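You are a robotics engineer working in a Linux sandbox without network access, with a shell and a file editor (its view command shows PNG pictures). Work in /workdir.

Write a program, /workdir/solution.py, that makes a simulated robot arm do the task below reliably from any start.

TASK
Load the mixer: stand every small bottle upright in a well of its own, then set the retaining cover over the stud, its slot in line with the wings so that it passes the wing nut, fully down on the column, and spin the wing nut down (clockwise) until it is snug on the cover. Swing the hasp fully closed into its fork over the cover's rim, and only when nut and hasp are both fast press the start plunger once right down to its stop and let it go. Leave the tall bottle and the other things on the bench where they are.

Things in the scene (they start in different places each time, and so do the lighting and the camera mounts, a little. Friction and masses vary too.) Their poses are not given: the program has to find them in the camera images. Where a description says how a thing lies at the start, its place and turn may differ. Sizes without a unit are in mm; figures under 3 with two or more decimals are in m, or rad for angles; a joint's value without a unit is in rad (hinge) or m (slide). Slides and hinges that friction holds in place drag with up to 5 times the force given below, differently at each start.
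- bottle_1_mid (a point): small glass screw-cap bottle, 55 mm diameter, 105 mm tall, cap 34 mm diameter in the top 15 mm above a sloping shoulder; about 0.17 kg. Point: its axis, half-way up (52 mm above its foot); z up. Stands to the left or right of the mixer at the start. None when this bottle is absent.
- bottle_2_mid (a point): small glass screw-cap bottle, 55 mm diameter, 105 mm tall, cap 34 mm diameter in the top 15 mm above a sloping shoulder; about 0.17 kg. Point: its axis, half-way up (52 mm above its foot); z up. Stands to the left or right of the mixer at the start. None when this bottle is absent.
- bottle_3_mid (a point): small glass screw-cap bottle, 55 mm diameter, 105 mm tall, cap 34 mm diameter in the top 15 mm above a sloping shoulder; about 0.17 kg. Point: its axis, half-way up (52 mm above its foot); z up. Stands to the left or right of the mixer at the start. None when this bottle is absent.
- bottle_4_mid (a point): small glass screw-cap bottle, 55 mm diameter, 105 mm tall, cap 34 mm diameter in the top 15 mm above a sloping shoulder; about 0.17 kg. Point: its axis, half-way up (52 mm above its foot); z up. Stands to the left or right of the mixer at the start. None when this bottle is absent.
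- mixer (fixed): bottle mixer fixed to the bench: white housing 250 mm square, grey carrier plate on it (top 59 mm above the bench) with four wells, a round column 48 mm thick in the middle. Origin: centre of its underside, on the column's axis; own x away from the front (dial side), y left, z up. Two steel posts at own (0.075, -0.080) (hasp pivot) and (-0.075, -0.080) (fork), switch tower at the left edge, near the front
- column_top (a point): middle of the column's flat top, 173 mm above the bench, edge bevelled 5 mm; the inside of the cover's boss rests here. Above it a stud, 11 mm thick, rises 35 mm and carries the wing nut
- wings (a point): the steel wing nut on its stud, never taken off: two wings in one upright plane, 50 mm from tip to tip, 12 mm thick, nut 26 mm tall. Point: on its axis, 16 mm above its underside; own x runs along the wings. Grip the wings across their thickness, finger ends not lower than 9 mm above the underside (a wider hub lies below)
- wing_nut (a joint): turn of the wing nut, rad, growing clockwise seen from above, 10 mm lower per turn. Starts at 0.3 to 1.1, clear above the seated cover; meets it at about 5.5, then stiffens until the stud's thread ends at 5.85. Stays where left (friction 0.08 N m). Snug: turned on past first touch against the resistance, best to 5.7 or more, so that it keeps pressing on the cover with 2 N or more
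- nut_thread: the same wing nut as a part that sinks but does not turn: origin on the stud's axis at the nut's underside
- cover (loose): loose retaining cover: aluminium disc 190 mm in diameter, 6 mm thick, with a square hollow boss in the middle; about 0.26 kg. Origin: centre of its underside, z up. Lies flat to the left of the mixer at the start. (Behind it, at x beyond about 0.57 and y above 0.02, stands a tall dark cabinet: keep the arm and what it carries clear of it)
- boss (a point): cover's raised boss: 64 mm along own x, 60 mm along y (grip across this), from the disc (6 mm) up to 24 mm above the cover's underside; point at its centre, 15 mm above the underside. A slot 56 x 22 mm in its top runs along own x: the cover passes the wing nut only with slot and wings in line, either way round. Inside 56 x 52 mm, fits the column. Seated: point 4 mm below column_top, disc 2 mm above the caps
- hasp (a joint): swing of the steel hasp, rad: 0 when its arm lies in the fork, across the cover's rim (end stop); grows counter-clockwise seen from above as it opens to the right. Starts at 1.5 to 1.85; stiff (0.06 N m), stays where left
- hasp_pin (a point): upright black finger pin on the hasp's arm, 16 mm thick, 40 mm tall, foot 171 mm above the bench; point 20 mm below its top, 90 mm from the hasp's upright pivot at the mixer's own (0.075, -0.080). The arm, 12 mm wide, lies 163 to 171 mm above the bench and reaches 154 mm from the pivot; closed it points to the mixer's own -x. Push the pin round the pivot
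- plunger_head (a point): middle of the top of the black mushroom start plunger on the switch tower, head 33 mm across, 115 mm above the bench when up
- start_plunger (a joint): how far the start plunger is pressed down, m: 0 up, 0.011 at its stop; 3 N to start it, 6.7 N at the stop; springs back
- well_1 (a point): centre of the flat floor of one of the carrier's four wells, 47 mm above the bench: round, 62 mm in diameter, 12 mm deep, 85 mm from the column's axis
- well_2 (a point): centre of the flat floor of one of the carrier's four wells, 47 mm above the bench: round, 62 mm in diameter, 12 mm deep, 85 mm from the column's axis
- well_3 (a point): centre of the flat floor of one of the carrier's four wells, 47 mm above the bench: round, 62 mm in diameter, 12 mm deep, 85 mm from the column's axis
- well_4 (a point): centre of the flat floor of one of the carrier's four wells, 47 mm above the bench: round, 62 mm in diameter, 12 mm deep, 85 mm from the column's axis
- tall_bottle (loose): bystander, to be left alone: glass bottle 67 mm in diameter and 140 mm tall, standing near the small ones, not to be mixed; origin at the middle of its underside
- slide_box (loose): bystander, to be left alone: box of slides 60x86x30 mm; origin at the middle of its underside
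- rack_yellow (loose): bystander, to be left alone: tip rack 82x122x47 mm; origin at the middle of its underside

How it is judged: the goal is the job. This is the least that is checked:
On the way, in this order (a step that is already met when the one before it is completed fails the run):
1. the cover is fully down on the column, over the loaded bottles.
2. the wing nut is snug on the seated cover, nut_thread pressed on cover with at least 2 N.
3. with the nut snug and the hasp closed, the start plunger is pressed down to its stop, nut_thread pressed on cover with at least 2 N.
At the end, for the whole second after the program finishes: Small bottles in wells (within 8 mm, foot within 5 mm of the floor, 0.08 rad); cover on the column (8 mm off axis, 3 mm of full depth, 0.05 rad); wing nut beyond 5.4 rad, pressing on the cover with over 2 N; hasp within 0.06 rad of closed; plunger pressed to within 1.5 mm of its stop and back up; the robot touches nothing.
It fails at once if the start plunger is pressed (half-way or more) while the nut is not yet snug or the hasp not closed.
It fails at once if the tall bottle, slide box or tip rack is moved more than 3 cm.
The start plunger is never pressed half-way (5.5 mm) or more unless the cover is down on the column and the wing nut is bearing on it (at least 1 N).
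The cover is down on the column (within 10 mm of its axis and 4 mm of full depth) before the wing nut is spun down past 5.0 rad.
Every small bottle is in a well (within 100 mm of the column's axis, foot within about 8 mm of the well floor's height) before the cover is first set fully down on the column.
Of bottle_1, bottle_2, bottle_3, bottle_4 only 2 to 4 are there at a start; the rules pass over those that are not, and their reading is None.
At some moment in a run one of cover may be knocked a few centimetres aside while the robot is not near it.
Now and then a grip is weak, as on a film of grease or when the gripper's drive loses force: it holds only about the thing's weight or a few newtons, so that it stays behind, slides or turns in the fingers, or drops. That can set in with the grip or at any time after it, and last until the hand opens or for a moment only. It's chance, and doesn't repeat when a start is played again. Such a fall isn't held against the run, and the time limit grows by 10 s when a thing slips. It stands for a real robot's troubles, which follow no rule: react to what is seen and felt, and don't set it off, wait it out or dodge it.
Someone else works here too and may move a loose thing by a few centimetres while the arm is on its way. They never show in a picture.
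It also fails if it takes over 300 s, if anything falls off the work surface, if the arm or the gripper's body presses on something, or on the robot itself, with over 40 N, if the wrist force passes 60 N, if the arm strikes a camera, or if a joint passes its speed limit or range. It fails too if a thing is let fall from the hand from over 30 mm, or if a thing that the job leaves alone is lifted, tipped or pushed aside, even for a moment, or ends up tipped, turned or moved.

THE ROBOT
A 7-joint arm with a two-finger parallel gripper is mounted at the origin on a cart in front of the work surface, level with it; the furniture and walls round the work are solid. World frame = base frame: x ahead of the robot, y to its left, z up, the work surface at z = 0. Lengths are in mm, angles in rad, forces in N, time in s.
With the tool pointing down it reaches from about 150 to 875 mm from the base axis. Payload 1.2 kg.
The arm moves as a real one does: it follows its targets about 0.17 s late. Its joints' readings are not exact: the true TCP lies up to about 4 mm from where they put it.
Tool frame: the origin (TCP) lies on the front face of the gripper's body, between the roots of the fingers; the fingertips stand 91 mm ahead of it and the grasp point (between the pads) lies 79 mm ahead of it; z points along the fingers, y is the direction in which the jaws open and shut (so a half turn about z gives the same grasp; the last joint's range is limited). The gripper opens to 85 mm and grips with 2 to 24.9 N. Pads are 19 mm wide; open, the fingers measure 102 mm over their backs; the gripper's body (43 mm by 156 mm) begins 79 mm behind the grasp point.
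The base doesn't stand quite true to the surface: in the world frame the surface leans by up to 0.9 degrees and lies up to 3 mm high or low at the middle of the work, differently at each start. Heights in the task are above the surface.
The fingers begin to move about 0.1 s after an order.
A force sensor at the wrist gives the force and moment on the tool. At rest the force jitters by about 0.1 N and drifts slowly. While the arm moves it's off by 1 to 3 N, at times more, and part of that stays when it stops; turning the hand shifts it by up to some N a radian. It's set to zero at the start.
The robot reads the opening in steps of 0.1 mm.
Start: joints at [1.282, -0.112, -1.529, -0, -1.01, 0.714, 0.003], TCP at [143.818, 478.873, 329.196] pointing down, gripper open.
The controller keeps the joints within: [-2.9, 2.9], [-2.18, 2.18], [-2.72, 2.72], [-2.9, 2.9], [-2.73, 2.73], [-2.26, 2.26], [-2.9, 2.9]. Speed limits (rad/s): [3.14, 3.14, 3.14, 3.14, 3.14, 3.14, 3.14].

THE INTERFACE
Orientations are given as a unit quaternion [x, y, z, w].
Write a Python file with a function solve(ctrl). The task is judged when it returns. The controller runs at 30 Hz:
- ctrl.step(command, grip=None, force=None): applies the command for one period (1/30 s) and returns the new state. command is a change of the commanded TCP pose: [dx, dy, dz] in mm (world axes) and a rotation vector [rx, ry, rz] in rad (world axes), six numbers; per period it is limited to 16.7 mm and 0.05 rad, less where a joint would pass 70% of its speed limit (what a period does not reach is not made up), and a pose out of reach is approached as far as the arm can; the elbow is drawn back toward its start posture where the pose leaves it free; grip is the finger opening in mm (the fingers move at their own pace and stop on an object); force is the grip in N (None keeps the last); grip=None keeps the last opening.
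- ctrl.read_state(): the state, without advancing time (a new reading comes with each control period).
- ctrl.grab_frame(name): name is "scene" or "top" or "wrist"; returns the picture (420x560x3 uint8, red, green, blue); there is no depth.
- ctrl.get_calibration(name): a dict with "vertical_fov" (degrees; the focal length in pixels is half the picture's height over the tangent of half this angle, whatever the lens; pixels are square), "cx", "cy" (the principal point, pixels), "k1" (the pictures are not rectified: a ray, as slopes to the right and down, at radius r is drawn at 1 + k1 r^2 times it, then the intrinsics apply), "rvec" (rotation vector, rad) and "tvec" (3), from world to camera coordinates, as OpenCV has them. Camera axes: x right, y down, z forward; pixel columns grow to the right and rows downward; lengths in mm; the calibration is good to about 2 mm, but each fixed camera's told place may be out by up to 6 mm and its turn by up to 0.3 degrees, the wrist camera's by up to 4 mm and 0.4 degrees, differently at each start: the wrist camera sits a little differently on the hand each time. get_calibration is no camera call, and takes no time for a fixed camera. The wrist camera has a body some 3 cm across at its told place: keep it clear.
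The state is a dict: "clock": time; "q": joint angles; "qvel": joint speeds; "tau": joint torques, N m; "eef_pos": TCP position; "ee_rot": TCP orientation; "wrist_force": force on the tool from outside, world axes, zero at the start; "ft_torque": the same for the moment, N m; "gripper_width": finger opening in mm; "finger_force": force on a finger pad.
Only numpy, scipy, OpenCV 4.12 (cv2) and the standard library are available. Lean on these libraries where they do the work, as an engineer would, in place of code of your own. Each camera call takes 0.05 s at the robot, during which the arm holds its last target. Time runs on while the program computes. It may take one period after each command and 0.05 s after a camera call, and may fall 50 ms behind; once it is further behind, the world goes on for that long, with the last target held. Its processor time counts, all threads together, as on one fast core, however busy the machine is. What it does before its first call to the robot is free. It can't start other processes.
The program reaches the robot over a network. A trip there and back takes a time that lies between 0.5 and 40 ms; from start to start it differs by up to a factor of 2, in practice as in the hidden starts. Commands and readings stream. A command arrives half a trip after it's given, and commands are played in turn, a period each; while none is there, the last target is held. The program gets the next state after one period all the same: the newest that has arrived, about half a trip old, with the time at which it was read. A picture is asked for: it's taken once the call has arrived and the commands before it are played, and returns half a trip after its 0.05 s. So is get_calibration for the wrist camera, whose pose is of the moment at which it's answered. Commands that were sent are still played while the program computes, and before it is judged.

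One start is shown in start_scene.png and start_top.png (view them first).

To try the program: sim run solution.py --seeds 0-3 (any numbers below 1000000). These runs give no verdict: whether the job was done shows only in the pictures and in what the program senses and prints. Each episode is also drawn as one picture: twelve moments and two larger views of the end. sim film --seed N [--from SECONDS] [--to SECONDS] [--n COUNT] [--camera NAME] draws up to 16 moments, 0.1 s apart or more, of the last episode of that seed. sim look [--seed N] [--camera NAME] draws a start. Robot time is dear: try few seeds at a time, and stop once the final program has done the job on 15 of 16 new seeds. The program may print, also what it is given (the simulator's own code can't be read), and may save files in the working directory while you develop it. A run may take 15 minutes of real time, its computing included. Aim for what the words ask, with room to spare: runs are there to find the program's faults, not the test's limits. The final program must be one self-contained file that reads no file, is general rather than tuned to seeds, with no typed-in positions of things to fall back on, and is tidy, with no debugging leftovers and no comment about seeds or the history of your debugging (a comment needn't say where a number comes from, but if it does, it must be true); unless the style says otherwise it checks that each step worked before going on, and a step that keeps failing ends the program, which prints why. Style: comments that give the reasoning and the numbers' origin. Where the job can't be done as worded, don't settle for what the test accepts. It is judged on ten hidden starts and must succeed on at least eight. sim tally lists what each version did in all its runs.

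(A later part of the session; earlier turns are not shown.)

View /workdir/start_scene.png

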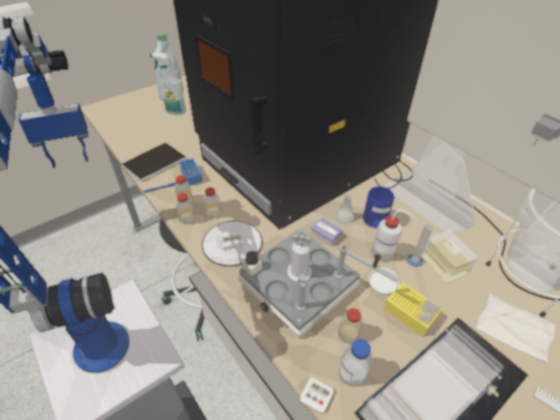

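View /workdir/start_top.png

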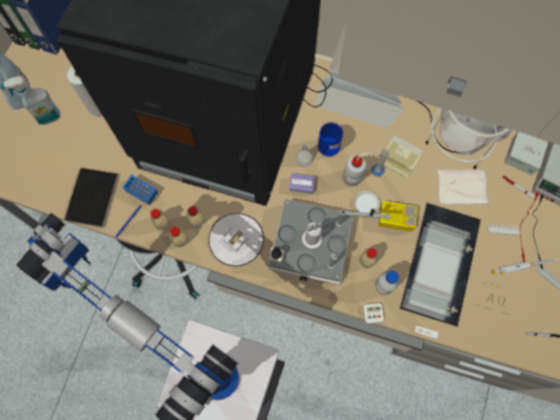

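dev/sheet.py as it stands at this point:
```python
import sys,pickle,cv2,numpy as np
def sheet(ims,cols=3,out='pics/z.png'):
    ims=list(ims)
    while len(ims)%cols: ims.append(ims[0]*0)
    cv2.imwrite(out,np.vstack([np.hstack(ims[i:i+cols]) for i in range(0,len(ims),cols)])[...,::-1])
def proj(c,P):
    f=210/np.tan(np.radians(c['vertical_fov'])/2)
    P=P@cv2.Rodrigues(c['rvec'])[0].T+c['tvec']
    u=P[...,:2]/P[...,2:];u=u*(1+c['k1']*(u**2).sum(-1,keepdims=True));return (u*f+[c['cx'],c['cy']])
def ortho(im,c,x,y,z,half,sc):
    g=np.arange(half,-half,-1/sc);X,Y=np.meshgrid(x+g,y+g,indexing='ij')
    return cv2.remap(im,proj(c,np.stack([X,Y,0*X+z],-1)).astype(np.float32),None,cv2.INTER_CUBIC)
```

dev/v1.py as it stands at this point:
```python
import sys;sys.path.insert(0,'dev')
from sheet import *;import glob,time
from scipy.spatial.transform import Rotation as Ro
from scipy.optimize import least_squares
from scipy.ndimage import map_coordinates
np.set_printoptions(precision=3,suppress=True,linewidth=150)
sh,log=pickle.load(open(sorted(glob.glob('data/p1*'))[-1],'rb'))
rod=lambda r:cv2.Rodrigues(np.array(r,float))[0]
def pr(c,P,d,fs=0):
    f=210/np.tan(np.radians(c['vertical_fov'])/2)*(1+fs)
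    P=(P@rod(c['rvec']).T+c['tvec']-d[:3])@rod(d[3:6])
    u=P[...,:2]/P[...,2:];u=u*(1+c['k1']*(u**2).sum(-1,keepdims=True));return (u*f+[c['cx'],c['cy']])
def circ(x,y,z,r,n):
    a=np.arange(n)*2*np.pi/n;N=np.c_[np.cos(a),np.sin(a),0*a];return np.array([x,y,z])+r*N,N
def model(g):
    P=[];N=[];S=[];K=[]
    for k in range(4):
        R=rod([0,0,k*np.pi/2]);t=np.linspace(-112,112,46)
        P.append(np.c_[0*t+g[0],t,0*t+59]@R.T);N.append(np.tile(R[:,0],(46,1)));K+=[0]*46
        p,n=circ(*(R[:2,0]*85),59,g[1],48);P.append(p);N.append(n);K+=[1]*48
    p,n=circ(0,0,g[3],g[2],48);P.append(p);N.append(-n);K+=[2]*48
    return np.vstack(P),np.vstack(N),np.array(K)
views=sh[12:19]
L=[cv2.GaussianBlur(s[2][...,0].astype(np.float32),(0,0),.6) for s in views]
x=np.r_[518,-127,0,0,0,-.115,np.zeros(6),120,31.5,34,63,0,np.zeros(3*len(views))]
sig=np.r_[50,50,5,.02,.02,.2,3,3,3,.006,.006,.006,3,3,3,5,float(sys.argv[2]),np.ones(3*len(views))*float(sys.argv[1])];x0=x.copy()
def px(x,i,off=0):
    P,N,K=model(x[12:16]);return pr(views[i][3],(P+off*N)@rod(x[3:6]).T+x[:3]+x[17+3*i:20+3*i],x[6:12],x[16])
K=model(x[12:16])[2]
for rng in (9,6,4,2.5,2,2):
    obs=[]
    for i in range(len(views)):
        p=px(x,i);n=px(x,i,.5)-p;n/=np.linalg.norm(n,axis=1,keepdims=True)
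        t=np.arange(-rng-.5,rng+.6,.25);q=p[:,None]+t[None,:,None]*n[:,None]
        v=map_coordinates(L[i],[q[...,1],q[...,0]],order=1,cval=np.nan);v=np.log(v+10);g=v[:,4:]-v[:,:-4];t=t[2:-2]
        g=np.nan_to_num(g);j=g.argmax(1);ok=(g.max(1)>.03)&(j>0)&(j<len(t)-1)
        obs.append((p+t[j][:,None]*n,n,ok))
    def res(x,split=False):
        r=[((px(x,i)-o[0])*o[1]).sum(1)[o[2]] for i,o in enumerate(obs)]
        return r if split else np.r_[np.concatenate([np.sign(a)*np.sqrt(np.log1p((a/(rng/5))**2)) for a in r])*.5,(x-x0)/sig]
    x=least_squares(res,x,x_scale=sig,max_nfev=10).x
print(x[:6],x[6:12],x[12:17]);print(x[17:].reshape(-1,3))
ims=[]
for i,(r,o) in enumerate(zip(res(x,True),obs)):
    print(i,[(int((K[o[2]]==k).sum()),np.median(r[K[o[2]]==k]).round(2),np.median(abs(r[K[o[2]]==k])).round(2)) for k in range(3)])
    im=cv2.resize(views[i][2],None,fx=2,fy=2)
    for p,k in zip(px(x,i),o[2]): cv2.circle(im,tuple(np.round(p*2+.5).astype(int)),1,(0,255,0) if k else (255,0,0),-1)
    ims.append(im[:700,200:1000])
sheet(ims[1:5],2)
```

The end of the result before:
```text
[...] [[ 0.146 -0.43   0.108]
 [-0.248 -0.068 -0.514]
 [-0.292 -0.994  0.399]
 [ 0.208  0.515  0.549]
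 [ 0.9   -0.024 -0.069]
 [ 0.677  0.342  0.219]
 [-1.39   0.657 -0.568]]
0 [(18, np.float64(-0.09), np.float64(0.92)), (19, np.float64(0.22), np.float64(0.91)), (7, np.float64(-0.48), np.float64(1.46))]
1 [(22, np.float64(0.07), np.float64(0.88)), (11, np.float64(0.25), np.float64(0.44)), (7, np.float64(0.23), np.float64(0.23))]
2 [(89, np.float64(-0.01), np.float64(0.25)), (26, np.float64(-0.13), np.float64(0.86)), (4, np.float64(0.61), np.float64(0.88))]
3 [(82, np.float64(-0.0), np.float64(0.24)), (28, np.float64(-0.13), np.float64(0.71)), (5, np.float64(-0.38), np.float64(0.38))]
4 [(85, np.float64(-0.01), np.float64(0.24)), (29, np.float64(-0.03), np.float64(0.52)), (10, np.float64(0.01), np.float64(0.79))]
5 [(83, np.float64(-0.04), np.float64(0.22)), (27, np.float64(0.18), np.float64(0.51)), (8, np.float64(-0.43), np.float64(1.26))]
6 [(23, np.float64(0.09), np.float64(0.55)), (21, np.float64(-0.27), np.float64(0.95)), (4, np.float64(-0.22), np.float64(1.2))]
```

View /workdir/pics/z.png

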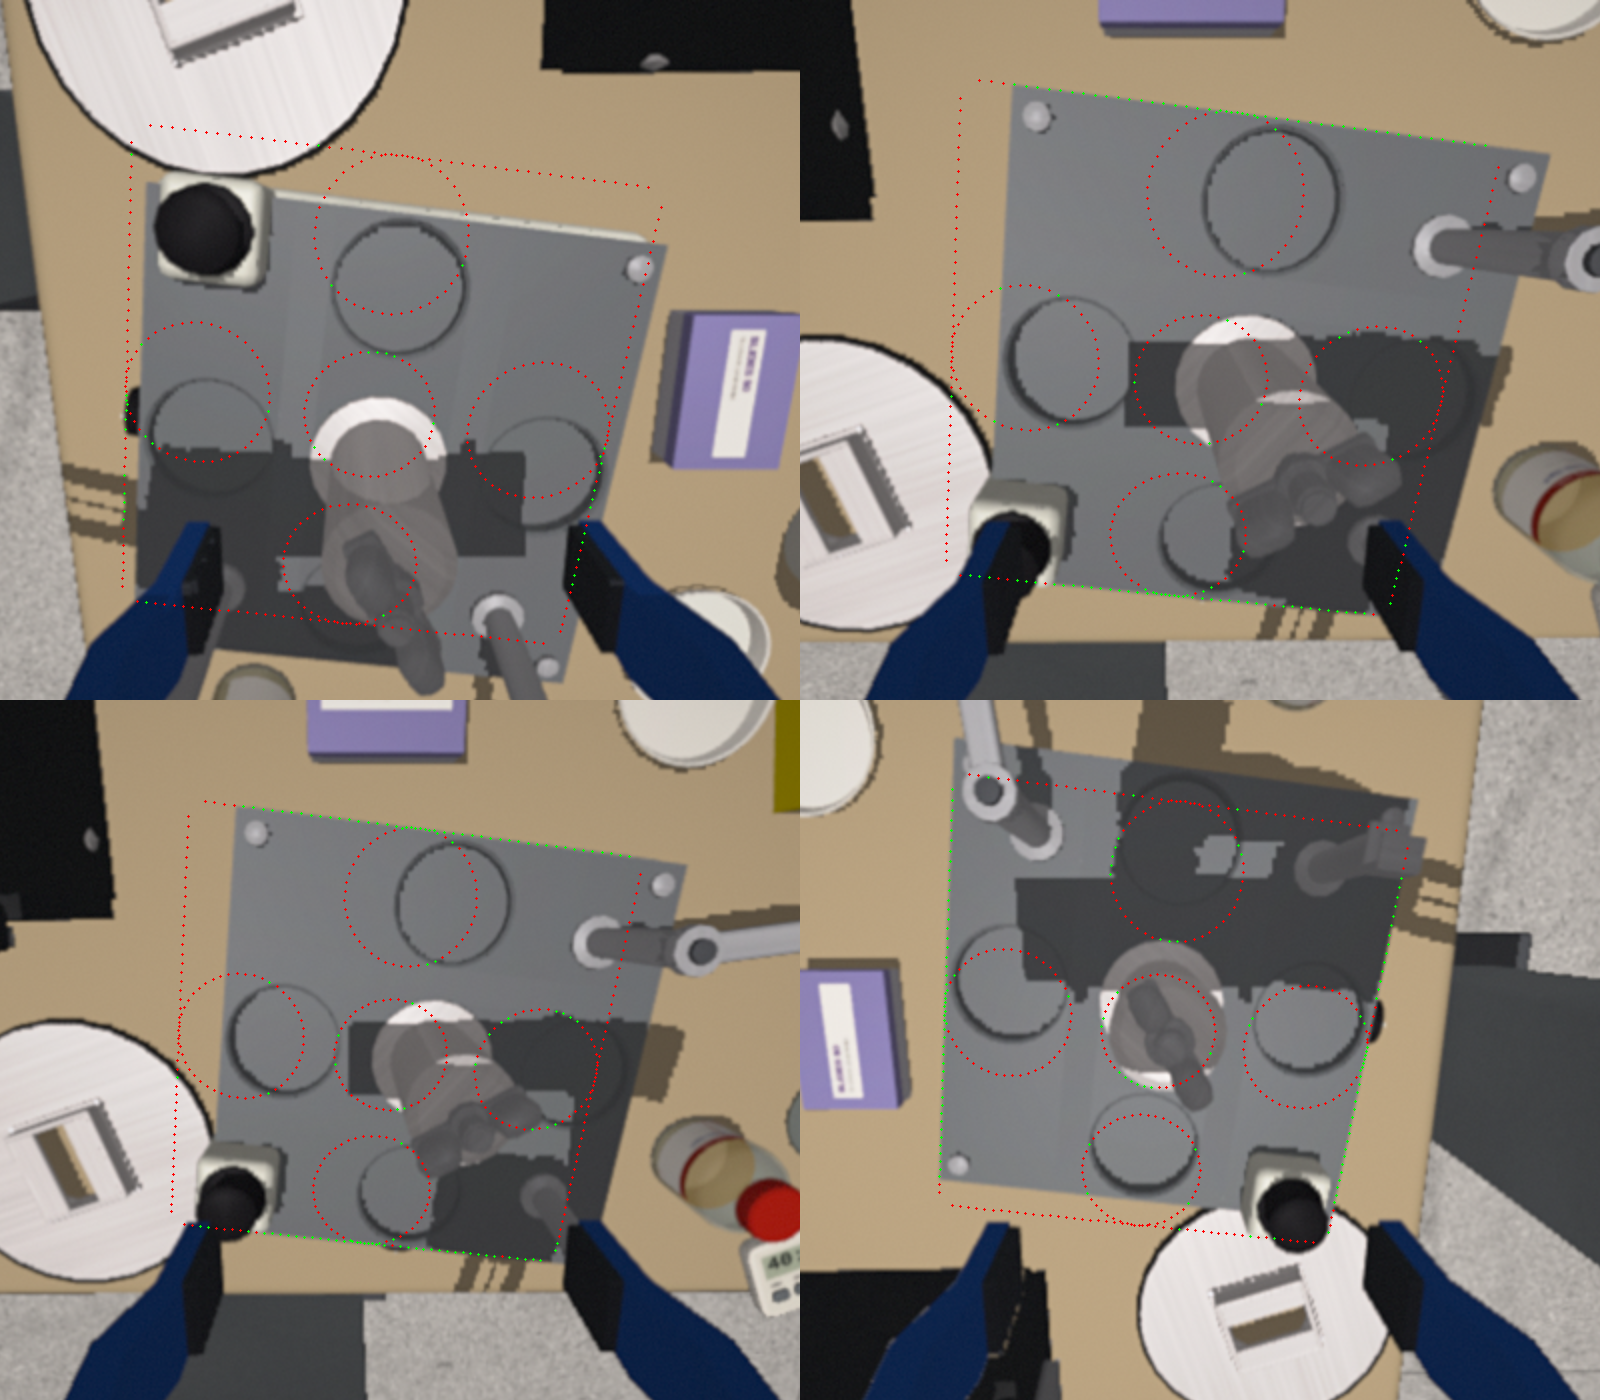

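```bash
cd /workdir; sed -i 's/x=np.r_\[518,-127/x=np.r_[524,-156/; s/np.median(r\[K\[o.2.\]==k\]).round(2),np.median(abs(r\[K\[o.2.\]==k\])).round(2)/round(float(np.median(r[K[o[2]]==k])),2),round(float(np.median(abs(r[K[o[2]]==k]))),2)/' dev/v1.py;  python3 dev/v1.py 1 .01; python3 dev/v1.py .001 .00001
```

View /workdir/pics/z.png

```text
[ 525.859 -151.122   -1.286   -0.001   -0.006   -0.119] [-1.477 -0.776 -0.704  0.009  0.002  0.001] [121.709  32.092  34.346  68.07    0.004]
[[-0.146 -0.415 -0.571]
 [-0.013  0.386  0.528]
 [-0.327 -0.001 -0.004]
 [ 0.364 -0.108 -0.572]
 [ 0.16  -0.459 -0.265]
 [-0.186  0.32   0.41 ]
 [ 0.147  0.28   0.422]]
0 [(159, 0.26, 0.27), (139, -0.21, 0.27), (36, -0.0, 0.24)]
1 [(140, 0.01, 0.46), (138, 0.21, 0.49), (35, -0.04, 0.24)]
2 [(159, -0.0, 0.26), (140, 0.02, 0.49), (34, -0.0, 0.24)]
3 [(163, -0.0, 0.25), (156, -0.01, 0.25), (34, 0.01, 0.24)]
4 [(159, -0.0, 0.25), (138, -0.24, 0.26), (32, 0.0, 0.25)]
5 [(152, -0.01, 0.26), (129, 0.03, 0.27), (28, -0.02, 0.24)]
6 [(155, -0.01, 0.26), (149, 0.01, 0.49), (34, 0.23, 0.27)]
[ 525.858 -151.159   -0.142   -0.001   -0.006   -0.119] [-2.383 -2.577 -0.515  0.004  0.005  0.001] [121.716  32.059  34.485  66.85    0.   ]
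[[-0. -0.  0.]
 [-0.  0.  0.]
 [-0.  0.  0.]
 [ 0. -0. -0.]
 [ 0. -0. -0.]
 [-0.  0.  0.]
 [ 0.  0.  0.]]
0 [(147, 0.02, 0.27), (141, -0.02, 0.26), (38, -0.24, 0.49)]
1 [(147, -0.23, 0.49), (134, -0.01, 0.76), (35, 0.01, 0.25)]
2 [(161, -0.01, 0.26), (138, 0.02, 0.51), (34, 0.01, 0.24)]
3 [(163, -0.0, 0.26), (155, 0.0, 0.5), (34, 0.0, 0.25)]
4 [(159, 0.01, 0.25), (133, -0.0, 0.5), (32, 0.12, 0.25)]
5 [(153, -0.23, 0.49), (130, 0.01, 0.27), (28, -0.24, 0.24)]
6 [(155, -0.25, 0.26), (147, 0.01, 0.5), (33, 0.0, 0.25)]
```

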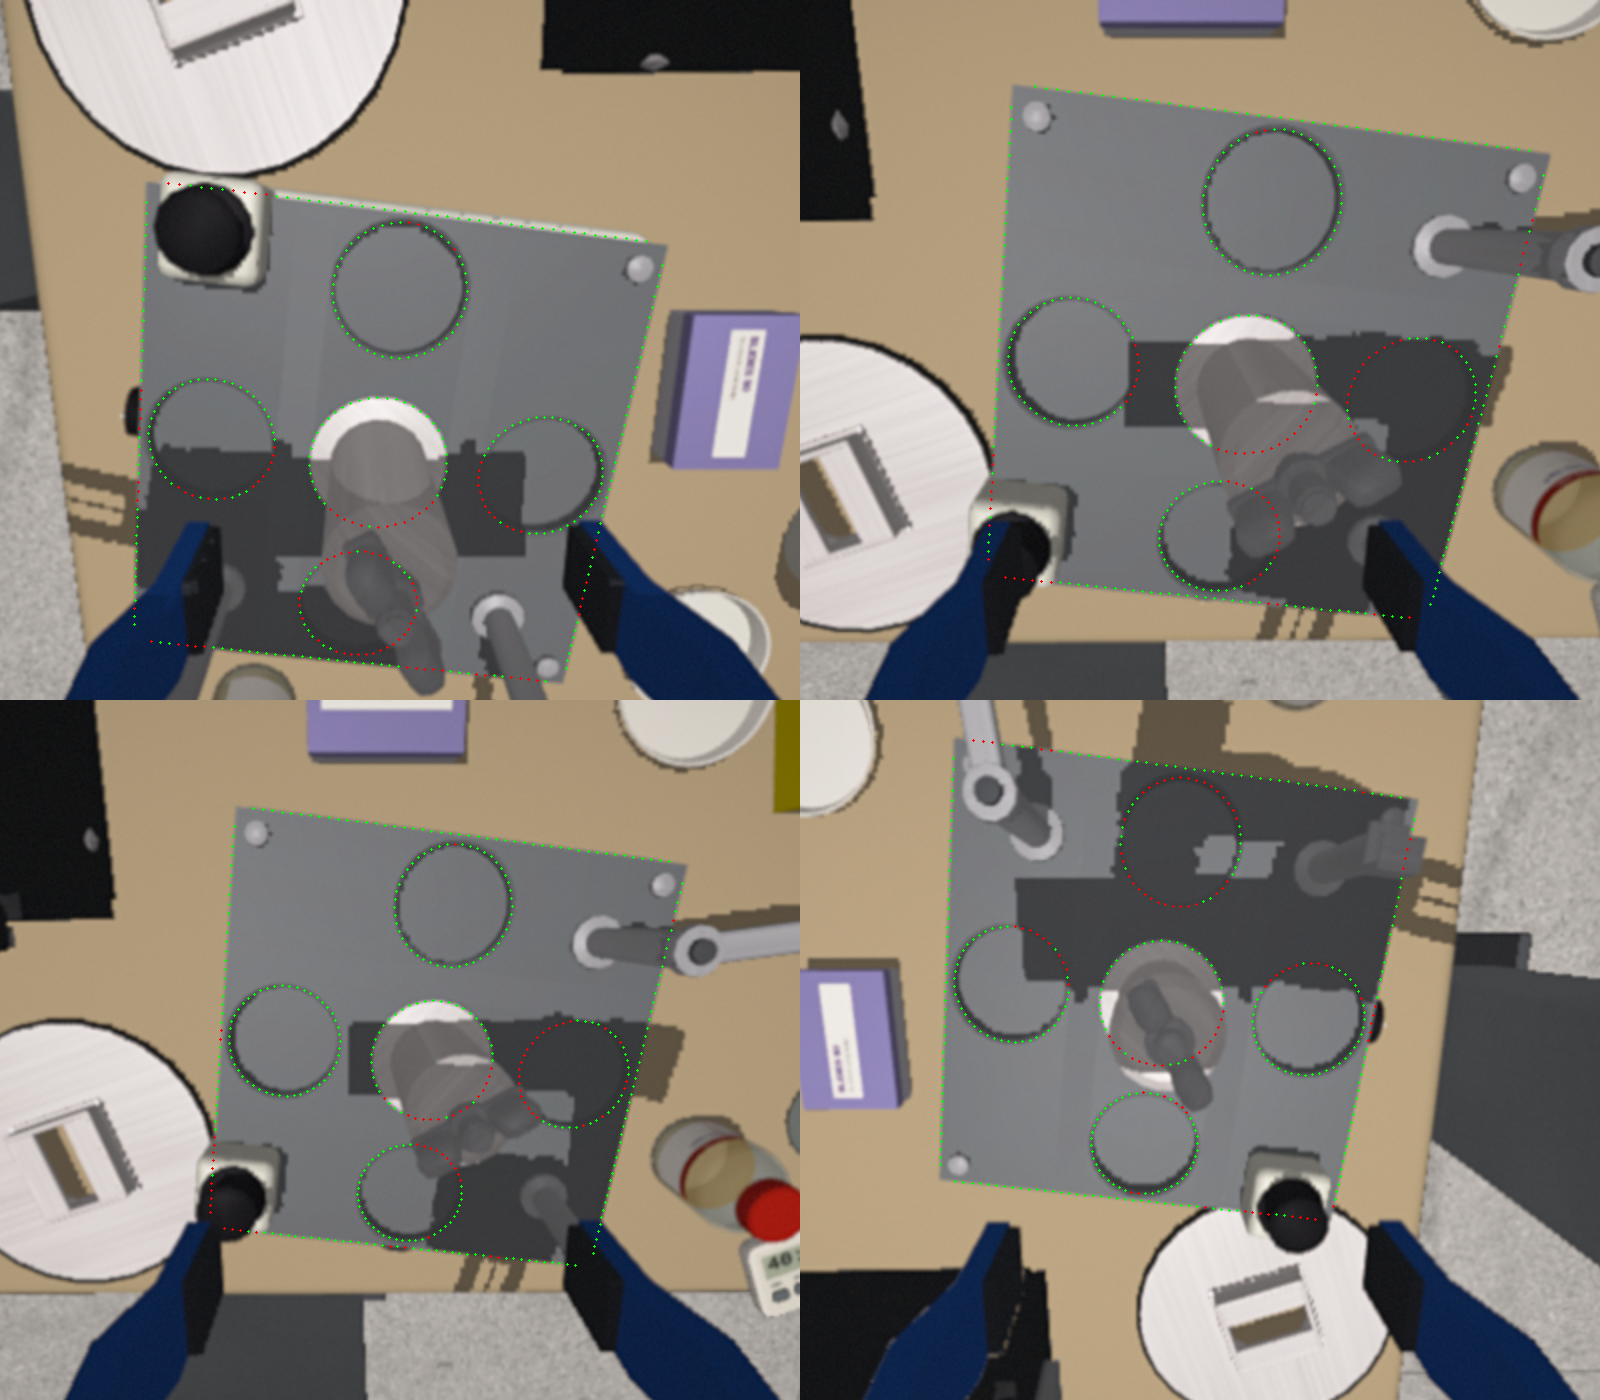

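```bash
cd /workdir; cat > dev/p2.py <<'E'
import numpy as np, cv2, pickle, time
def solve(ctrl):
    np.set_printoptions(precision=2,suppress=True,linewidth=150)
    s=ctrl.read_state(); log=[]
    cur={'p':np.array([143.818,478.873,329.196]),'psi':1.279}
    def step(d,grip=None):
        s=ctrl.step(d,grip=grip); log.append((cur['p'].copy(),cur['psi'],s)); return s
    def hold(n,ev=5):
        for i in range(n):
            s=step(np.zeros(6))
            if i%ev==0: print('   %.2f'%(i/30),s['eef_pos']-cur['p'],s['wrist_force'])
        return s
    def go(p,psi,v=250,w=1.1,n2=45):
        p=np.array(p,float); p0=cur['p'].copy(); a0=cur['psi']
        n=int(30*max(1.88*np.linalg.norm(p-p0)/v,1.88*abs(psi-a0)/w,.3))
        for i in range(1,n+1):
            u=i/n;u=u**3*(10-15*u+6*u*u); pp=p0+u*(p-p0); aa=a0+u*(psi-a0)
            d=np.r_[pp-cur['p'],0,0,aa-cur['psi']]; cur['p']=pp;cur['psi']=aa; step(d,0)
        print(p,psi); return hold(n2)
    go([380,260,330],1.0,n2=70)
    go([380,250,330],0)
    go([380,252,330],0,n2=36)
    go([380,250,330],0,n2=36)
    go([381,250,330],0,n2=30)
    s=go([380,250,105],0,n2=30); f0=s['wrist_force']
    for i in range(90):
        cur['p']=cur['p']-[0,0,1/3]; s=step([0,0,-1/3,0,0,0])
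        if i%4==0 or s['wrist_force'][2]-f0[2]>1: print(cur['p'][2],s['eef_pos'],s['wrist_force']-f0)
        if s['wrist_force'][2]-f0[2]>3: break
    hold(24,2)
    go(cur['p']+[0,0,20],0,n2=6)
    pickle.dump(log,open('data/p2.pkl','wb'))
E
sim run dev/p2.py --seeds 0
```

```text
seed 0: ran (18.51 s)
  peaks (forces smoothed over 0.04 s; joint_speed as a share of its limit): {'wrist_N': 8.98, 'joint_speed': 0.34}
  printed:
    [380. 260. 330.] 1.0
       0.00 [-1.01  0.41 -0.2 ] [ 0.38 -0.01 -0.63]
       0.17 [-0.35  0.27 -0.1 ] [ 0.45 -0.07 -0.35]
       0.33 [-0.59  0.79 -0.04] [ 0.77  0.22 -0.65]
       0.50 [-1.43  2.06 -0.02] [ 1.15 -0.21 -0.36]
       0.67 [-0.79  1.13 -0.02] [ 0.95  0.56 -0.27]
       0.83 [-0.32  0.47 -0.01] [ 0.87 -0.   -0.08]
       1.00 [-0.06  0.07 -0.02] [ 0.37 -0.12 -0.09]
       1.17 [ 0.02 -0.04 -0.02] [ 0.21  0.21 -0.12]
       1.33 [ 0.09 -0.14 -0.02] [ 0.3   0.01 -0.24]
       1.50 [ 0.11 -0.17 -0.01] [ 0.24  0.01 -0.28]
       1.67 [ 0.11 -0.18 -0.02] [ 0.25  0.1  -0.23]
       1.83 [ 0.11 -0.18 -0.01] [ 0.37  0.   -0.22]
       2.00 [ 0.12 -0.18 -0.02] [ 0.26  0.08 -0.23]
       2.17 [ 0.12 -0.18 -0.01] [ 0.35  0.09 -0.27]
    [380. 250. 330.] 0
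       0.00 [1.55 1.08 1.58] [ 1.52 -1.78 -0.3 ]
       0.17 [0.67 0.44 0.62] [ 1.38 -1.65  0.01]
       0.33 [0.23 0.15 0.25] [ 1.5  -1.56 -0.22]
       0.50 [0.07 0.03 0.11] [ 1.39 -1.43 -0.13]
       0.67 [0.01 0.01 0.06] [ 1.35 -1.43 -0.09]
       0.83 [-0.   -0.01  0.04] [ 1.43 -1.29 -0.27]
       1.00 [-0.   -0.01  0.04] [ 1.46 -1.4  -0.17]
       1.17 [-0.01 -0.01  0.04] [ 1.54 -1.38 -0.34]
       1.33 [-0.01 -0.01  0.04] [ 1.64 -1.35 -0.29]
    [380. 252. 330.] 0
       0.00 [-0.19 -1.73  0.03] [ 1.78 -1.71 -0.09]
       0.17 [-0.49 -1.13 -0.01] [ 1.41 -1.85  0.24]
       0.33 [-0.41 -0.65 -0.53] [ 1.66 -1.71 -0.22]
       0.50 [-0.43 -0.41 -0.94] [ 1.96 -1.6  -0.06]
       0.67 [-0.38 -0.27 -0.99] [ 1.46 -1.81  0.17]
       0.83 [-0.15 -0.09 -0.41] [ 1.15 -2.18  0.08]
       1.00 [-0.06 -0.01 -0.14] [ 1.41 -2.    0.09]
       1.17 [-0.02  0.01 -0.05] [ 1.5  -1.91  0.1 ]
    [380. 250. 330.] 0
       0.00 [ 0.17  1.74 -0.03] [ 1.76 -2.09 -0.02]
       0.17 [ 0.49  1.12 -0.03] [ 1.72 -1.9   0.03]
       0.33 [0.42 0.62 0.48] [ 1.65 -1.83  0.16]
       0.50 [0.45 0.36 0.92] [ 1.48 -1.82 -0.11]
       0.67 [0.43 0.24 1.03] [ 1.91 -1.82  0.19]
       0.83 [0.2  0.04 0.46] [ 1.76 -1.64  0.12]
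       1.00 [ 0.09 -0.03  0.16] [ 1.6  -1.9   0.24]
       1.17 [ 0.05 -0.06  0.05] [ 1.7  -1.73  0.07]
    [381. 250. 330.] 0
       0.00 [-0.78 -0.33  0.03] [ 1.41 -1.95 -0.02]
       0.17 [-0.68 -0.48  0.03] [ 1.47 -1.84 -0.25]
       0.33 [-0.54 -0.4  -0.04] [ 1.45 -1.53  0.  ]
       0.50 [-0.38 -0.29 -0.48] [ 1.66 -1.9   0.05]
       0.67 [-0.34 -0.22 -0.75] [ 1.93 -1.86 -0.11]
       0.83 [-0.32 -0.2  -0.85] [ 2.02 -1.73 -0.22]
    [380. 250. 105.] 0
       0.00 [ 0.25 -0.18  2.56] [ 1.12 -2.34 -0.12]
       0.17 [0.29 0.09 0.66] [ 1.28 -1.48  0.1 ]
       0.33 [0.19 0.15 0.34] [ 1.47 -1.66 -0.1 ]
       0.50 [0.11 0.12 0.16] [ 1.48 -1.72 -0.07]
       0.67 [0.09 0.11 0.06] [ 1.51 -1.71 -0.1 ]
       0.83 [0.11 0.12 0.01] [ 1.55 -1.77 -0.09]
    104.66666666666667 [380.03 250.07 104.98] [ 0.12 -0.03 -0.14]
    103.33333333333336 [380.03 250.07 104.74] [-0.06  0.15  0.22]
    102.00000000000004 [379.82 249.93 103.64] [0.22 0.15 0.3 ]
    100.66666666666673 [379.89 249.98 102.34] [-0.19  0.05 -0.27]
    99.33333333333341 [379.93 250.   101.01] [0.17 0.36 0.05]
    98.0000000000001 [379.95 250.02  99.68] [ 0.36 -0.41 -0.15]
    96.66666666666679 [379.96 250.03  98.36] [0.97 0.31 0.04]
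    96.00000000000013 [379.97 250.03  97.72] [0.53 0.28 2.37]
    95.6666666666668 [380.   250.05  97.73] [0.2  0.22 1.97]
    95.33333333333347 [380.03 250.07  97.72] [0.03 0.29 2.73]
    95.00000000000014 [380.05 250.08  97.7 ] [0.07 0.23 3.79]
       0.00 [0.07 0.09 2.68] [ 1.2  -1.8   5.47]
       0.07 [0.07 0.1  2.65] [ 0.55 -2.15  7.88]
       0.13 [0.08 0.11 2.64] [ 0.51 -2.31  8.45]
       0.20 [0.08 0.11 2.64] [ 0.42 -2.32  8.5 ]
       0.27 [0.08 0.1  2.64] [ 0.4  -2.31  8.57]
       0.33 [0.08 0.11 2.64] [ 0.29 -2.32  8.6 ]
       0.40 [0.09 0.11 2.64] [ 0.17 -2.4   8.66]
       0.47 [0.08 0.11 2.64] [ 0.17 -2.41  8.68]
       0.53 [0.08 0.11 2.64] [ 0.2  -2.46  8.67]
       0.60 [0.09 0.11 2.65] [ 0.16 -2.34  8.7 ]
       0.67 [0.09 0.11 2.64] [ 0.15 -2.47  8.61]
       0.73 [0.09 0.11 2.64] [ 0.17 -2.43  8.67]
    [380. 250. 115.] 0
       0.00 [ -3.15  -2.03 -12.58] [ 0.54 -1.85  1.45]
       0.17 [-0.55 -0.32 -3.64] [ 1.95 -1.93 -0.12]
seed 0 drawn, picture: /workdir/pics/film_4_0.png
1 run
```

```bash
cd /workdir; sim film --seed 0 --from 15.5 --to 17.5 --n 4 --camera wrist; ls -t pics | head -3
```

View /workdir/pics/film_4_0.png

```text
picture: /workdir/pics/part_0_0.png
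part_0_0.png
film_4_0.png
z.png
```

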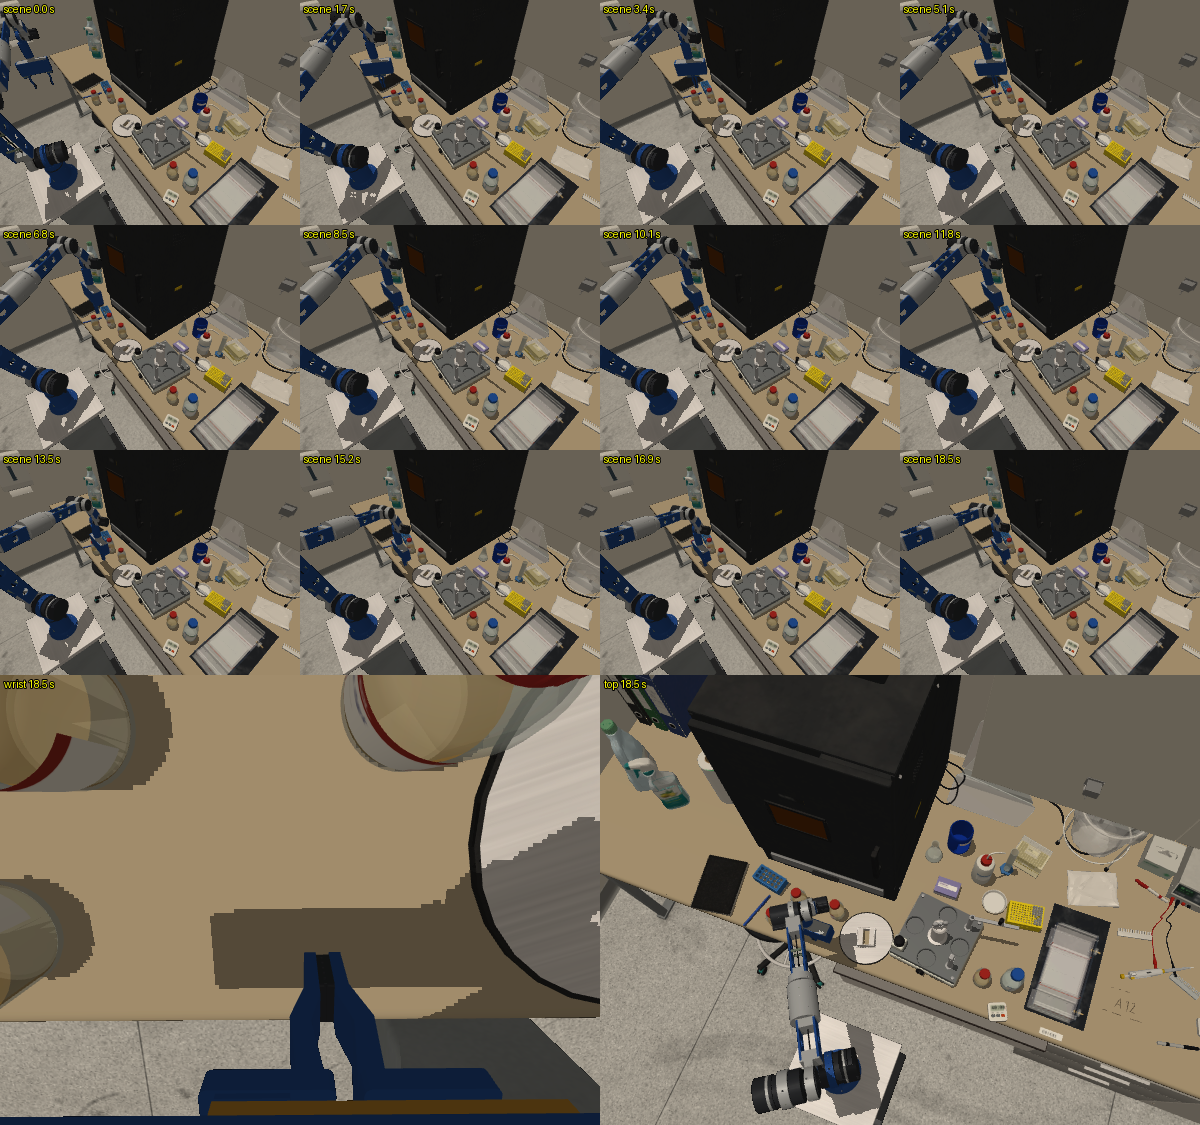

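```bash
cd /workdir; cat > dev/vis.py <<'E'
import cv2
import numpy as np
from scipy.ndimage import map_coordinates
from scipy.optimize import least_squares

# ---- Sizes (mm) from the task's description, in the mixer's own frame ----
PLATE_Z, WELL_FLOOR_Z, COLUMN_TOP_Z = 59, 47, 173
WELLS = 85.0 * np.array([[1, 0], [0, 1], [-1, 0], [0, -1]])
BOTTLE_R, BOTTLE_H, CAP_R, CAP_H = 27.5, 105, 17, 15
COVER_R, DISC_H, BOSS_H, BOSS_WIDTH, COVER_SEAT_Z = 95, 6, 24, 60, 154
PIVOT, FORK = np.array([75.0, -80.0]), np.array([-75.0, -80.0])
PIN_RADIUS, PIN_TOP_Z, HASP_LENGTH, HASP_TOP_Z = 90, 211, 154, 171
PLUNGER_Z, PLUNGER_TRAVEL = 115, 11
PLATE_HALF, WELL_RIM_R, COLLAR_R, COLLAR_Z = 122, 32, 34, 66

def rigid(rotvec=(0, 0, 0), shift=(0, 0, 0)):
    """A 4x4 pose from a rotation vector and a translation."""
    pose = np.eye(4)
    pose[:3, :3] = cv2.Rodrigues(np.array(rotvec, float))[0]
    pose[:3, 3] = shift
    return pose


def moved(pose, points):
    return np.asarray(points, float) @ pose[:3, :3].T + pose[:3, 3]


def heading(angle):
    return np.stack([np.cos(angle), np.sin(angle)], -1)


def at_height(xy, z):
    xy = np.asarray(xy, float)
    return np.concatenate([xy, np.broadcast_to(z, xy.shape[:-1])[..., None]], -1)


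def circle(centre, z, radius, count):
    """Points on a level circle, and their outward normals."""
    out = heading(np.arange(count) * 2 * np.pi / count)
    return at_height(np.asarray(centre) + radius * out, z), at_height(out, 0)


class Picture:
    """An image with its lens and its pose; 'pose' maps scene points to camera axes."""

    def __init__(self, image, calibration):
        self.rgb = image.astype(np.float32)
        self.focal = image.shape[0] / 2 / np.tan(np.radians(calibration["vertical_fov"]) / 2)
        self.centre = np.array([calibration["cx"], calibration["cy"]])
        self.k1 = calibration["k1"]
        self.pose = rigid(calibration["rvec"], calibration["tvec"])

    def project(self, points, pose=None):
        p = moved(self.pose if pose is None else pose, points)
        slope = p[..., :2] / np.maximum(p[..., 2:], 1)
        # Clamped so that the distortion can't fold far-off points back into view.
        r2 = np.minimum((slope ** 2).sum(-1, keepdims=True), 1.5)
        return slope * (1 + self.k1 * r2) * self.focal + self.centre

    def eye(self):
        return np.linalg.inv(self.pose)[:3, 3]

    def plan(self, layer, grid, z):
        """The layer resampled on a grid of (x, y) at height z: free of perspective there."""
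        pixels = self.project(at_height(grid, z)).astype(np.float32)
        return cv2.remap(layer, pixels, None, cv2.INTER_LINEAR, borderMode=cv2.BORDER_REPLICATE)

    def grey(self):
        return self.rgb.mean(2)

    def tint(self, channel, others):
        """How far one channel exceeds others, as a share of brightness: shadows cancel."""
        own, rest = self.rgb[..., channel], self.rgb[..., others].max(2)
        return (own - rest) / (own + rest + 20)

    def red(self):
        return self.tint(0, [1, 2])

    def blue(self):
        return self.tint(2, [0, 1])

    def tan(self):
        return self.tint(0, [2])


def sample(layer, pixels):
    return map_coordinates(layer, [pixels[..., 1], pixels[..., 0]], order=1, cval=np.nan)


def make_grid(centre, half, pitch):
    axes = [c + pitch * np.arange(-int(h / pitch), int(h / pitch) + 1)
            for c, h in zip(centre, np.broadcast_to(half, 2))]
    return np.stack(np.meshgrid(*axes, indexing="ij"), -1)


def fit_edges(layers, outline, guess, spread, reaches, min_rise):
    """Fit a model's parameters so that its outline lies on the edges in the pictures.

    outline(params, nudge) gives, for each layer, the outline's pixels after a shift of
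    'nudge' mm toward the side on which the layer is brighter. 'spread' is how far the guess
    may be out. Each round seeks the steepest rise within 'reach' pixels across the outline
    and gives little weight to stray finds (shadows, things in front). Returns the parameters
    and the share of the outline that was found within a pixel.
    """
    guess, spread = np.array(guess, float), np.array(spread, float)
    layers = [cv2.GaussianBlur(layer, (0, 0), 0.6) for layer in layers]
    params = guess
    for reach in reaches:
        offsets = np.arange(-reach - 0.5, reach + 0.6, 0.25)
        pixels = outline(params, 0)
        across = [q - p for p, q in zip(pixels, outline(params, 0.5))]
        across = [a / np.linalg.norm(a, axis=1, keepdims=True) for a in across]
        profiles = np.vstack([sample(layer, p[:, None] + offsets[:, None] * a[:, None])
                              for layer, p, a in zip(layers, pixels, across)])
        pixels, across = np.vstack(pixels), np.vstack(across)
        rise = np.nan_to_num(profiles[:, 4:] - profiles[:, :-4])
        best = rise.argmax(1)
        seen = (rise.max(1) > min_rise) & (best > 0) & (best < rise.shape[1] - 1)
        edges = pixels + offsets[2:-2][best, None] * across

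        def misses(p):
            return ((np.vstack(outline(p, 0)) - edges) * across).sum(1)

        for _ in range(2):
            weight = seen / np.sqrt(1 + (misses(params) / max(reach / 3, 0.6)) ** 2)
            params = least_squares(lambda p: np.r_[weight * misses(p), (p - guess) / spread],
                                   params, x_scale=spread, max_nfev=3).x
    return params, np.mean(seen & (np.abs(misses(params)) < 1))


def mixer_outline():
    """The plate's sides, the wells' rims and the column's collar; normals to the bright side."""
    parts = []
    along = np.linspace(-110, 110, 36)[:, None]
    for well in WELLS:
        out = well / np.linalg.norm(well)
        side = PLATE_HALF * out + along * [-out[1], out[0]]
        parts.append((at_height(side, PLATE_Z), at_height(np.tile(out, (len(side), 1)), 0)))
        parts.append(circle(well, PLATE_Z, WELL_RIM_R, 36))
    points, normals = circle((0, 0), COLLAR_Z, COLLAR_R, 36)
    parts.append((points, -normals))
    return [np.vstack(column) for column in zip(*parts)]


def best_match(plan, pitch, points, normals, turns):
    """Slide and turn a flat outline over a plan; returns (cell, turn, score) of the best fit.

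    Edges count by their direction alone, whatever their strength or sign, so that dim and
    bright scenes score alike: a gradient is coded by twice its angle.
    """
    level = np.log(plan + 10)
    slope = cv2.Sobel(level, -1, 0, 1) + 1j * cv2.Sobel(level, -1, 1, 0)
    field = slope ** 2 / (np.abs(slope) ** 2 + 0.2 ** 2)
    field = np.dstack([field.real, field.imag]).astype(np.float32)
    half = int(np.linalg.norm(points[:, :2], axis=1).max() / pitch) + 2
    best = (None, 0, -np.inf)
    for turn in turns:
        spin = rigid((0, 0, turn))
        cells = np.round(moved(spin, points)[:, :2] / pitch).astype(int) + half
        n = moved(spin, normals)
        template = np.zeros((2 * half + 1, 2 * half + 1, 2), np.float32)
        np.add.at(template, tuple(cells.T), heading(2 * np.arctan2(n[:, 1], n[:, 0])))
        score = cv2.matchTemplate(field, template, cv2.TM_CCORR) / len(points)
        if score.max() > best[2]:
            row, column = np.unravel_index(score.argmax(), score.shape)
            best = ((row + half, column + half), turn, score.max())
    return best


def spot_mixer(picture):
    """The mixer's rough pose in the world, from the overhead camera."""
    grid = make_grid((550, 0), (380, 600), 3)
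    cell, turn, score = best_match(picture.plan(picture.grey(), grid, PLATE_Z), 3,
                                   *mixer_outline(), np.arange(-0.6, 0.61, 0.03))
    return rigid((0, 0, turn), at_height(grid[cell], 0)), score


def survey_mixer(pictures):
    """The mixer's pose and the error in the wrist camera's mount, fitted together.

    The mount's error turns with the hand and the mixer doesn't, so views from several hand
    headings tell the two apart. Returns both as corrections, and the share of edges found.
    """
    points, normals = mixer_outline()

    def outline(p, nudge):
        mixer, mount = rigid(p[:3], p[3:6]), rigid(p[6:9], p[9:12])
        return [pic.project(points + nudge * normals, mount @ pic.pose @ mixer)
                for pic in pictures]

    spread = [0.01, 0.01, 0.1, 20, 20, 5] + [0.005] * 3 + [2.5] * 3
    p, share = fit_edges([pic.rgb[..., 0] for pic in pictures], outline, np.zeros(12), spread,
                         (12, 8, 5, 3, 2, 2), 2.5)
    return rigid(p[:3], p[3:6]), rigid(p[6:9], p[9:12]), share


def disc_cover(mask_plan, radius, pitch):
    """The share of a disc round each cell that the mask fills."""
    size = 2 * int(radius / pitch) + 1
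    disc = cv2.getStructuringElement(cv2.MORPH_ELLIPSE, (size, size)).astype(np.float32)
    return cv2.filter2D(mask_plan, -1, disc / disc.sum())


def fit_cap(picture, guess, search):
    """The middle of the top of the red cap nearest the guess (x, y, z), or None."""
    red = picture.red()
    grid = make_grid(guess[:2], search + CAP_R, 1.5)
    filled = disc_cover(picture.plan((red > 0.35).astype(np.float32), grid, guess[2] - 5), 20, 1.5)
    filled[filled < 0.4] = 0
    peaks = (filled > 0) & (filled == cv2.dilate(filled, np.ones((21, 21))))
    if not peaks.any():
        return None
    start = min(grid[peaks], key=lambda xy: np.linalg.norm(xy - guess[:2]))
    rim, out = circle((0, 0), 0, CAP_R, 72)
    # The outline is the top's edge on the far side and the lower edge on the near side.
    rim[out[:, :2] @ (picture.eye()[:2] - start) > 0, 2] = -CAP_H
    top, share = fit_edges([red], lambda p, nudge: [picture.project(p + rim - nudge * out)],
                           np.r_[start, guess[2]], (10, 10, 10), (10, 6, 3, 2), 0.06)
    return top, share


def fit_cover(picture, guess):
    """The middle of the cover's underside, from the inner edge of its black rim."""
    rim, out = circle((0, 0), DISC_H, RIM_INNER_R, 180)
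    return fit_edges([np.sqrt(picture.grey())], lambda p, nudge: [picture.project(p + rim - nudge * out)],
                     guess, (10, 10, 10), (10, 6, 3, 2), 0.6)
RIM_INNER_R=93
E
cat > dev/t1.py <<'E'
import sys;sys.path.insert(0,'dev')
from sheet import *;import glob,time
from vis import *
import vis
np.set_printoptions(precision=4,suppress=True,linewidth=150)
sh,log=pickle.load(open(sorted(glob.glob('data/p1*'))[-1],'rb'))
P=lambda i:Picture(sh[i][2],sh[i][3])
t=time.time();M0,sc=spot_mixer(P(0));print(M0[:3,3],np.arctan2(M0[1,0],M0[0,0]),sc,time.time()-t)
def W(i,M,mount=np.eye(4)):
    p=P(i);p.pose=mount@p.pose@M;return p
for ids in ([12,15,16],[13,14,17],[13,14,17,18],range(12,19)):
    t=time.time();d,mount,s=survey_mixer([W(i,M0) for i in ids]);M=M0@d
    print(M[:3,3],cv2.Rodrigues(M[:3,:3])[0].T,mount[:3,3],cv2.Rodrigues(mount[:3,:3])[0].T,s,time.time()-t)
Mi=np.linalg.inv(M)
for i in (7,8,10,11,14,15,20):
    for b in ((490,222),(485,360),(395,410),(445,-335)):
        r=fit_cap(W(i,M,mount),moved(Mi,[*b,105]),30)
        if r: print(i,b,r)
for i in (10,11,14,15,16,18):
    print(i,fit_cover(W(i,M,mount),moved(Mi,[450,87,0])))
print(moved(Mi,[380,250,6.7]))
sheet([cv2.resize(sh[11][2][130:280,160:360],None,fx=4,fy=4,interpolation=cv2.INTER_CUBIC),cv2.resize(sh[11][2][10:160,300:500],None,fx=4,fy=4,interpolation=cv2.INTER_CUBIC)],2)
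E
python3 dev/t1.py
```

View /workdir/pics/z.png

```text
[ 526. -147.    0.] -0.11999999999999955 0.5718761 0.3466174602508545
[ 525.8684 -151.3757   -0.4716] [[ 0.001  -0.0029 -0.1195]] [0.8421 1.7072 0.5859] [[-0.0063 -0.0015 -0.0005]] 0.6697530864197531 0.18026494979858398
[ 525.6725 -150.9301   -0.0891] [[-0.0011 -0.004  -0.1193]] [1.14   1.2652 0.3932] [[-0.008  -0.0013 -0.0007]] 0.6172839506172839 0.14410042762756348
[ 525.7111 -150.9942   -0.0457] [[-0.0026 -0.0051 -0.1194]] [1.733  1.2773 0.3764] [[-0.008  -0.0029 -0.0014]] 0.6257716049382716 0.17665839195251465
[ 525.7557 -151.0964    0.0125] [[-0.0018 -0.0038 -0.1197]] [2.2889 2.5221 0.5919] [[-0.0044 -0.0045 -0.0017]] 0.6415343915343915 0.2798488140106201
7 (490, 222) (array([-59.122 , 341.0174,  90.2634]), np.float64(1.0))
7 (485, 360) (array([-86.863 , 492.1506,  94.9484]), np.float64(1.0))
7 (395, 410) (array([-194.7327,  533.732 ,  101.224 ]), np.float64(0.9861111111111112))
8 (490, 222) (array([-61.3853, 348.1974,  93.1292]), np.float64(0.9444444444444444))
8 (485, 360) (array([-90.0302, 498.6624,  98.8131]), np.float64(0.9722222222222222))
8 (395, 410) (array([-197.0734,  537.5142,  106.9853]), np.float64(0.9722222222222222))
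10 (490, 222) (array([-68.1968, 359.1754, 100.3005]), np.float64(0.9305555555555556))
11 (490, 222) (array([-69.7334, 360.2223, 106.5385]), np.float64(0.8888888888888888))
14 (445, -335) (array([ -64.1405, -213.9737,   88.2253]), np.float64(0.9861111111111112))
15 (445, -335) (array([ -64.3878, -215.7392,   81.5682]), np.float64(1.0))
20 (445, -335) (array([ -60.9502, -192.8138,   86.0149]), np.float64(0.9722222222222222))
10 (array([-105.2353,  223.0743,    5.7964]), np.float64(1.0))
11 (array([-105.9073,  224.1812,    6.4732]), np.float64(0.8722222222222222))
14 (array([-105.8048,  223.1689,    4.367 ]), np.float64(0.8222222222222222))
15 (array([-105.5776,  223.0517,    3.7326]), np.float64(0.8611111111111112))
16 (array([-106.1376,  222.2365,    2.61  ]), np.float64(0.7277777777777777))
18 (array([-107.0608,  222.6465,    3.9757]), np.float64(0.8777777777777778))
[-192.5884  380.8058    8.0263]
```

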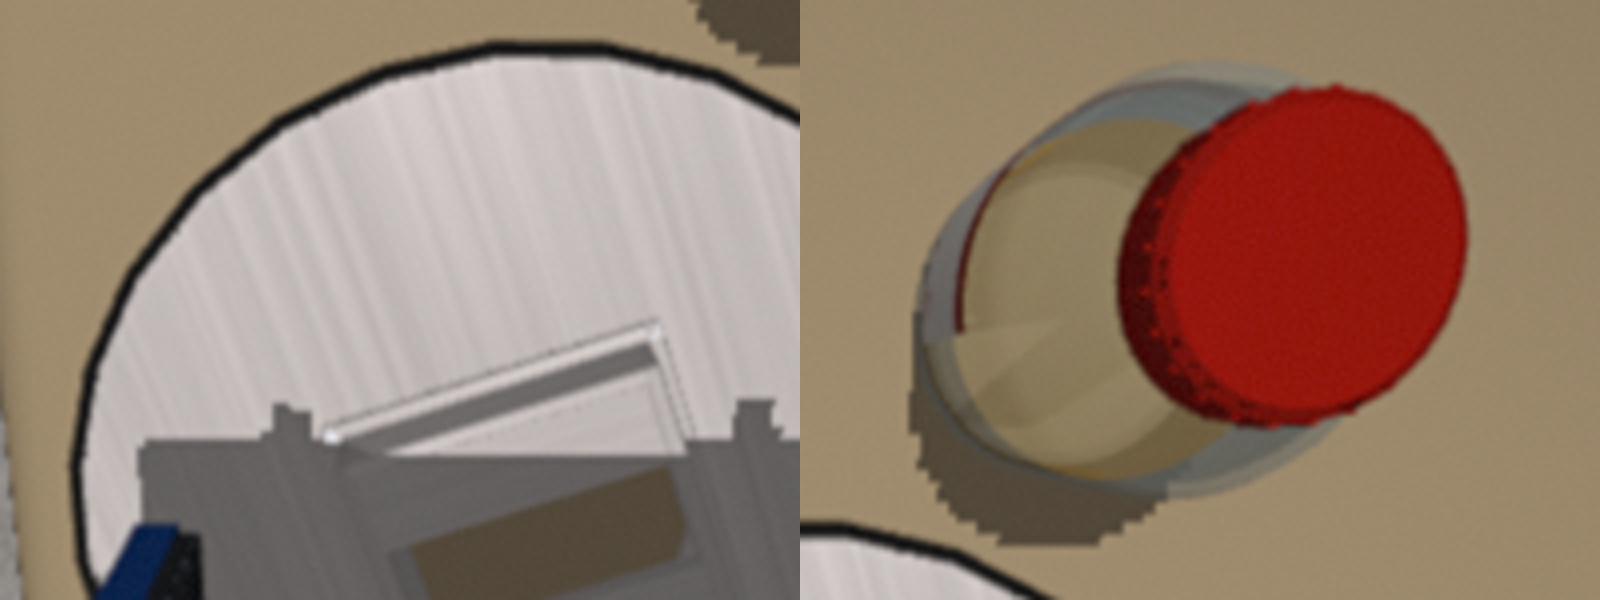

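```bash
cd /workdir; cat >> dev/t1.py <<'E'
print()
for ids,b in (((7,8,10,11),(490,222)),((7,8),(485,360)),((7,8),(395,410)),((14,15,20),(445,-335))):
    pics=[W(i,M,mount) for i in ids]; g=fit_cap(pics[-1],moved(Mi,[*b,105]),30)[0]
    rim,out=circle((0,0),0,1,72)
    for rep in range(3):
        near=[at_height(np.zeros((72,2)),-1.*(out[:,:2]@(p.eye()[:2]-g[:2])>0)) for p in pics]
        r,s=fit_edges([p.red() for p in pics],lambda p,n:[pic.project(p[:3]+out*(p[3]-n)+k*p[4]) for pic,k in zip(pics,near)],np.r_[g,17,13],(10,10,10,2,4),(14,10,6,3,2),.06);g=r[:3]
    print(b,r,s)
ids=(10,11,14,15,16,18);pics=[W(i,M,mount) for i in ids];rim,out=circle((0,0),6,0,180)
print(fit_edges([np.sqrt(p.grey()) for p in pics],lambda p,n:[pic.project(p[:3]+rim+out*(p[3]-n)) for pic in pics],(-106,223,4,93),(10,10,10,2),(6,3,2),.6))
E
python3 dev/t1.py | tail -5
```

```text
(490, 222) [-71.9269 359.1902 110.966   16.8606  10.6405] 0.78125
(485, 360) [-97.5661 499.0138 114.4803  16.4161  10.031 ] 0.8888888888888888
(395, 410) [-197.1279  536.4309  114.4897   16.5681    7.5503] 0.8888888888888888
(445, -335) [ -55.4879 -196.8588  106.3594   16.1215   12.5833] 0.9675925925925926
(array([-105.8806,  222.776 ,    4.0854,   93.4003]), np.float64(0.7277777777777777))
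```

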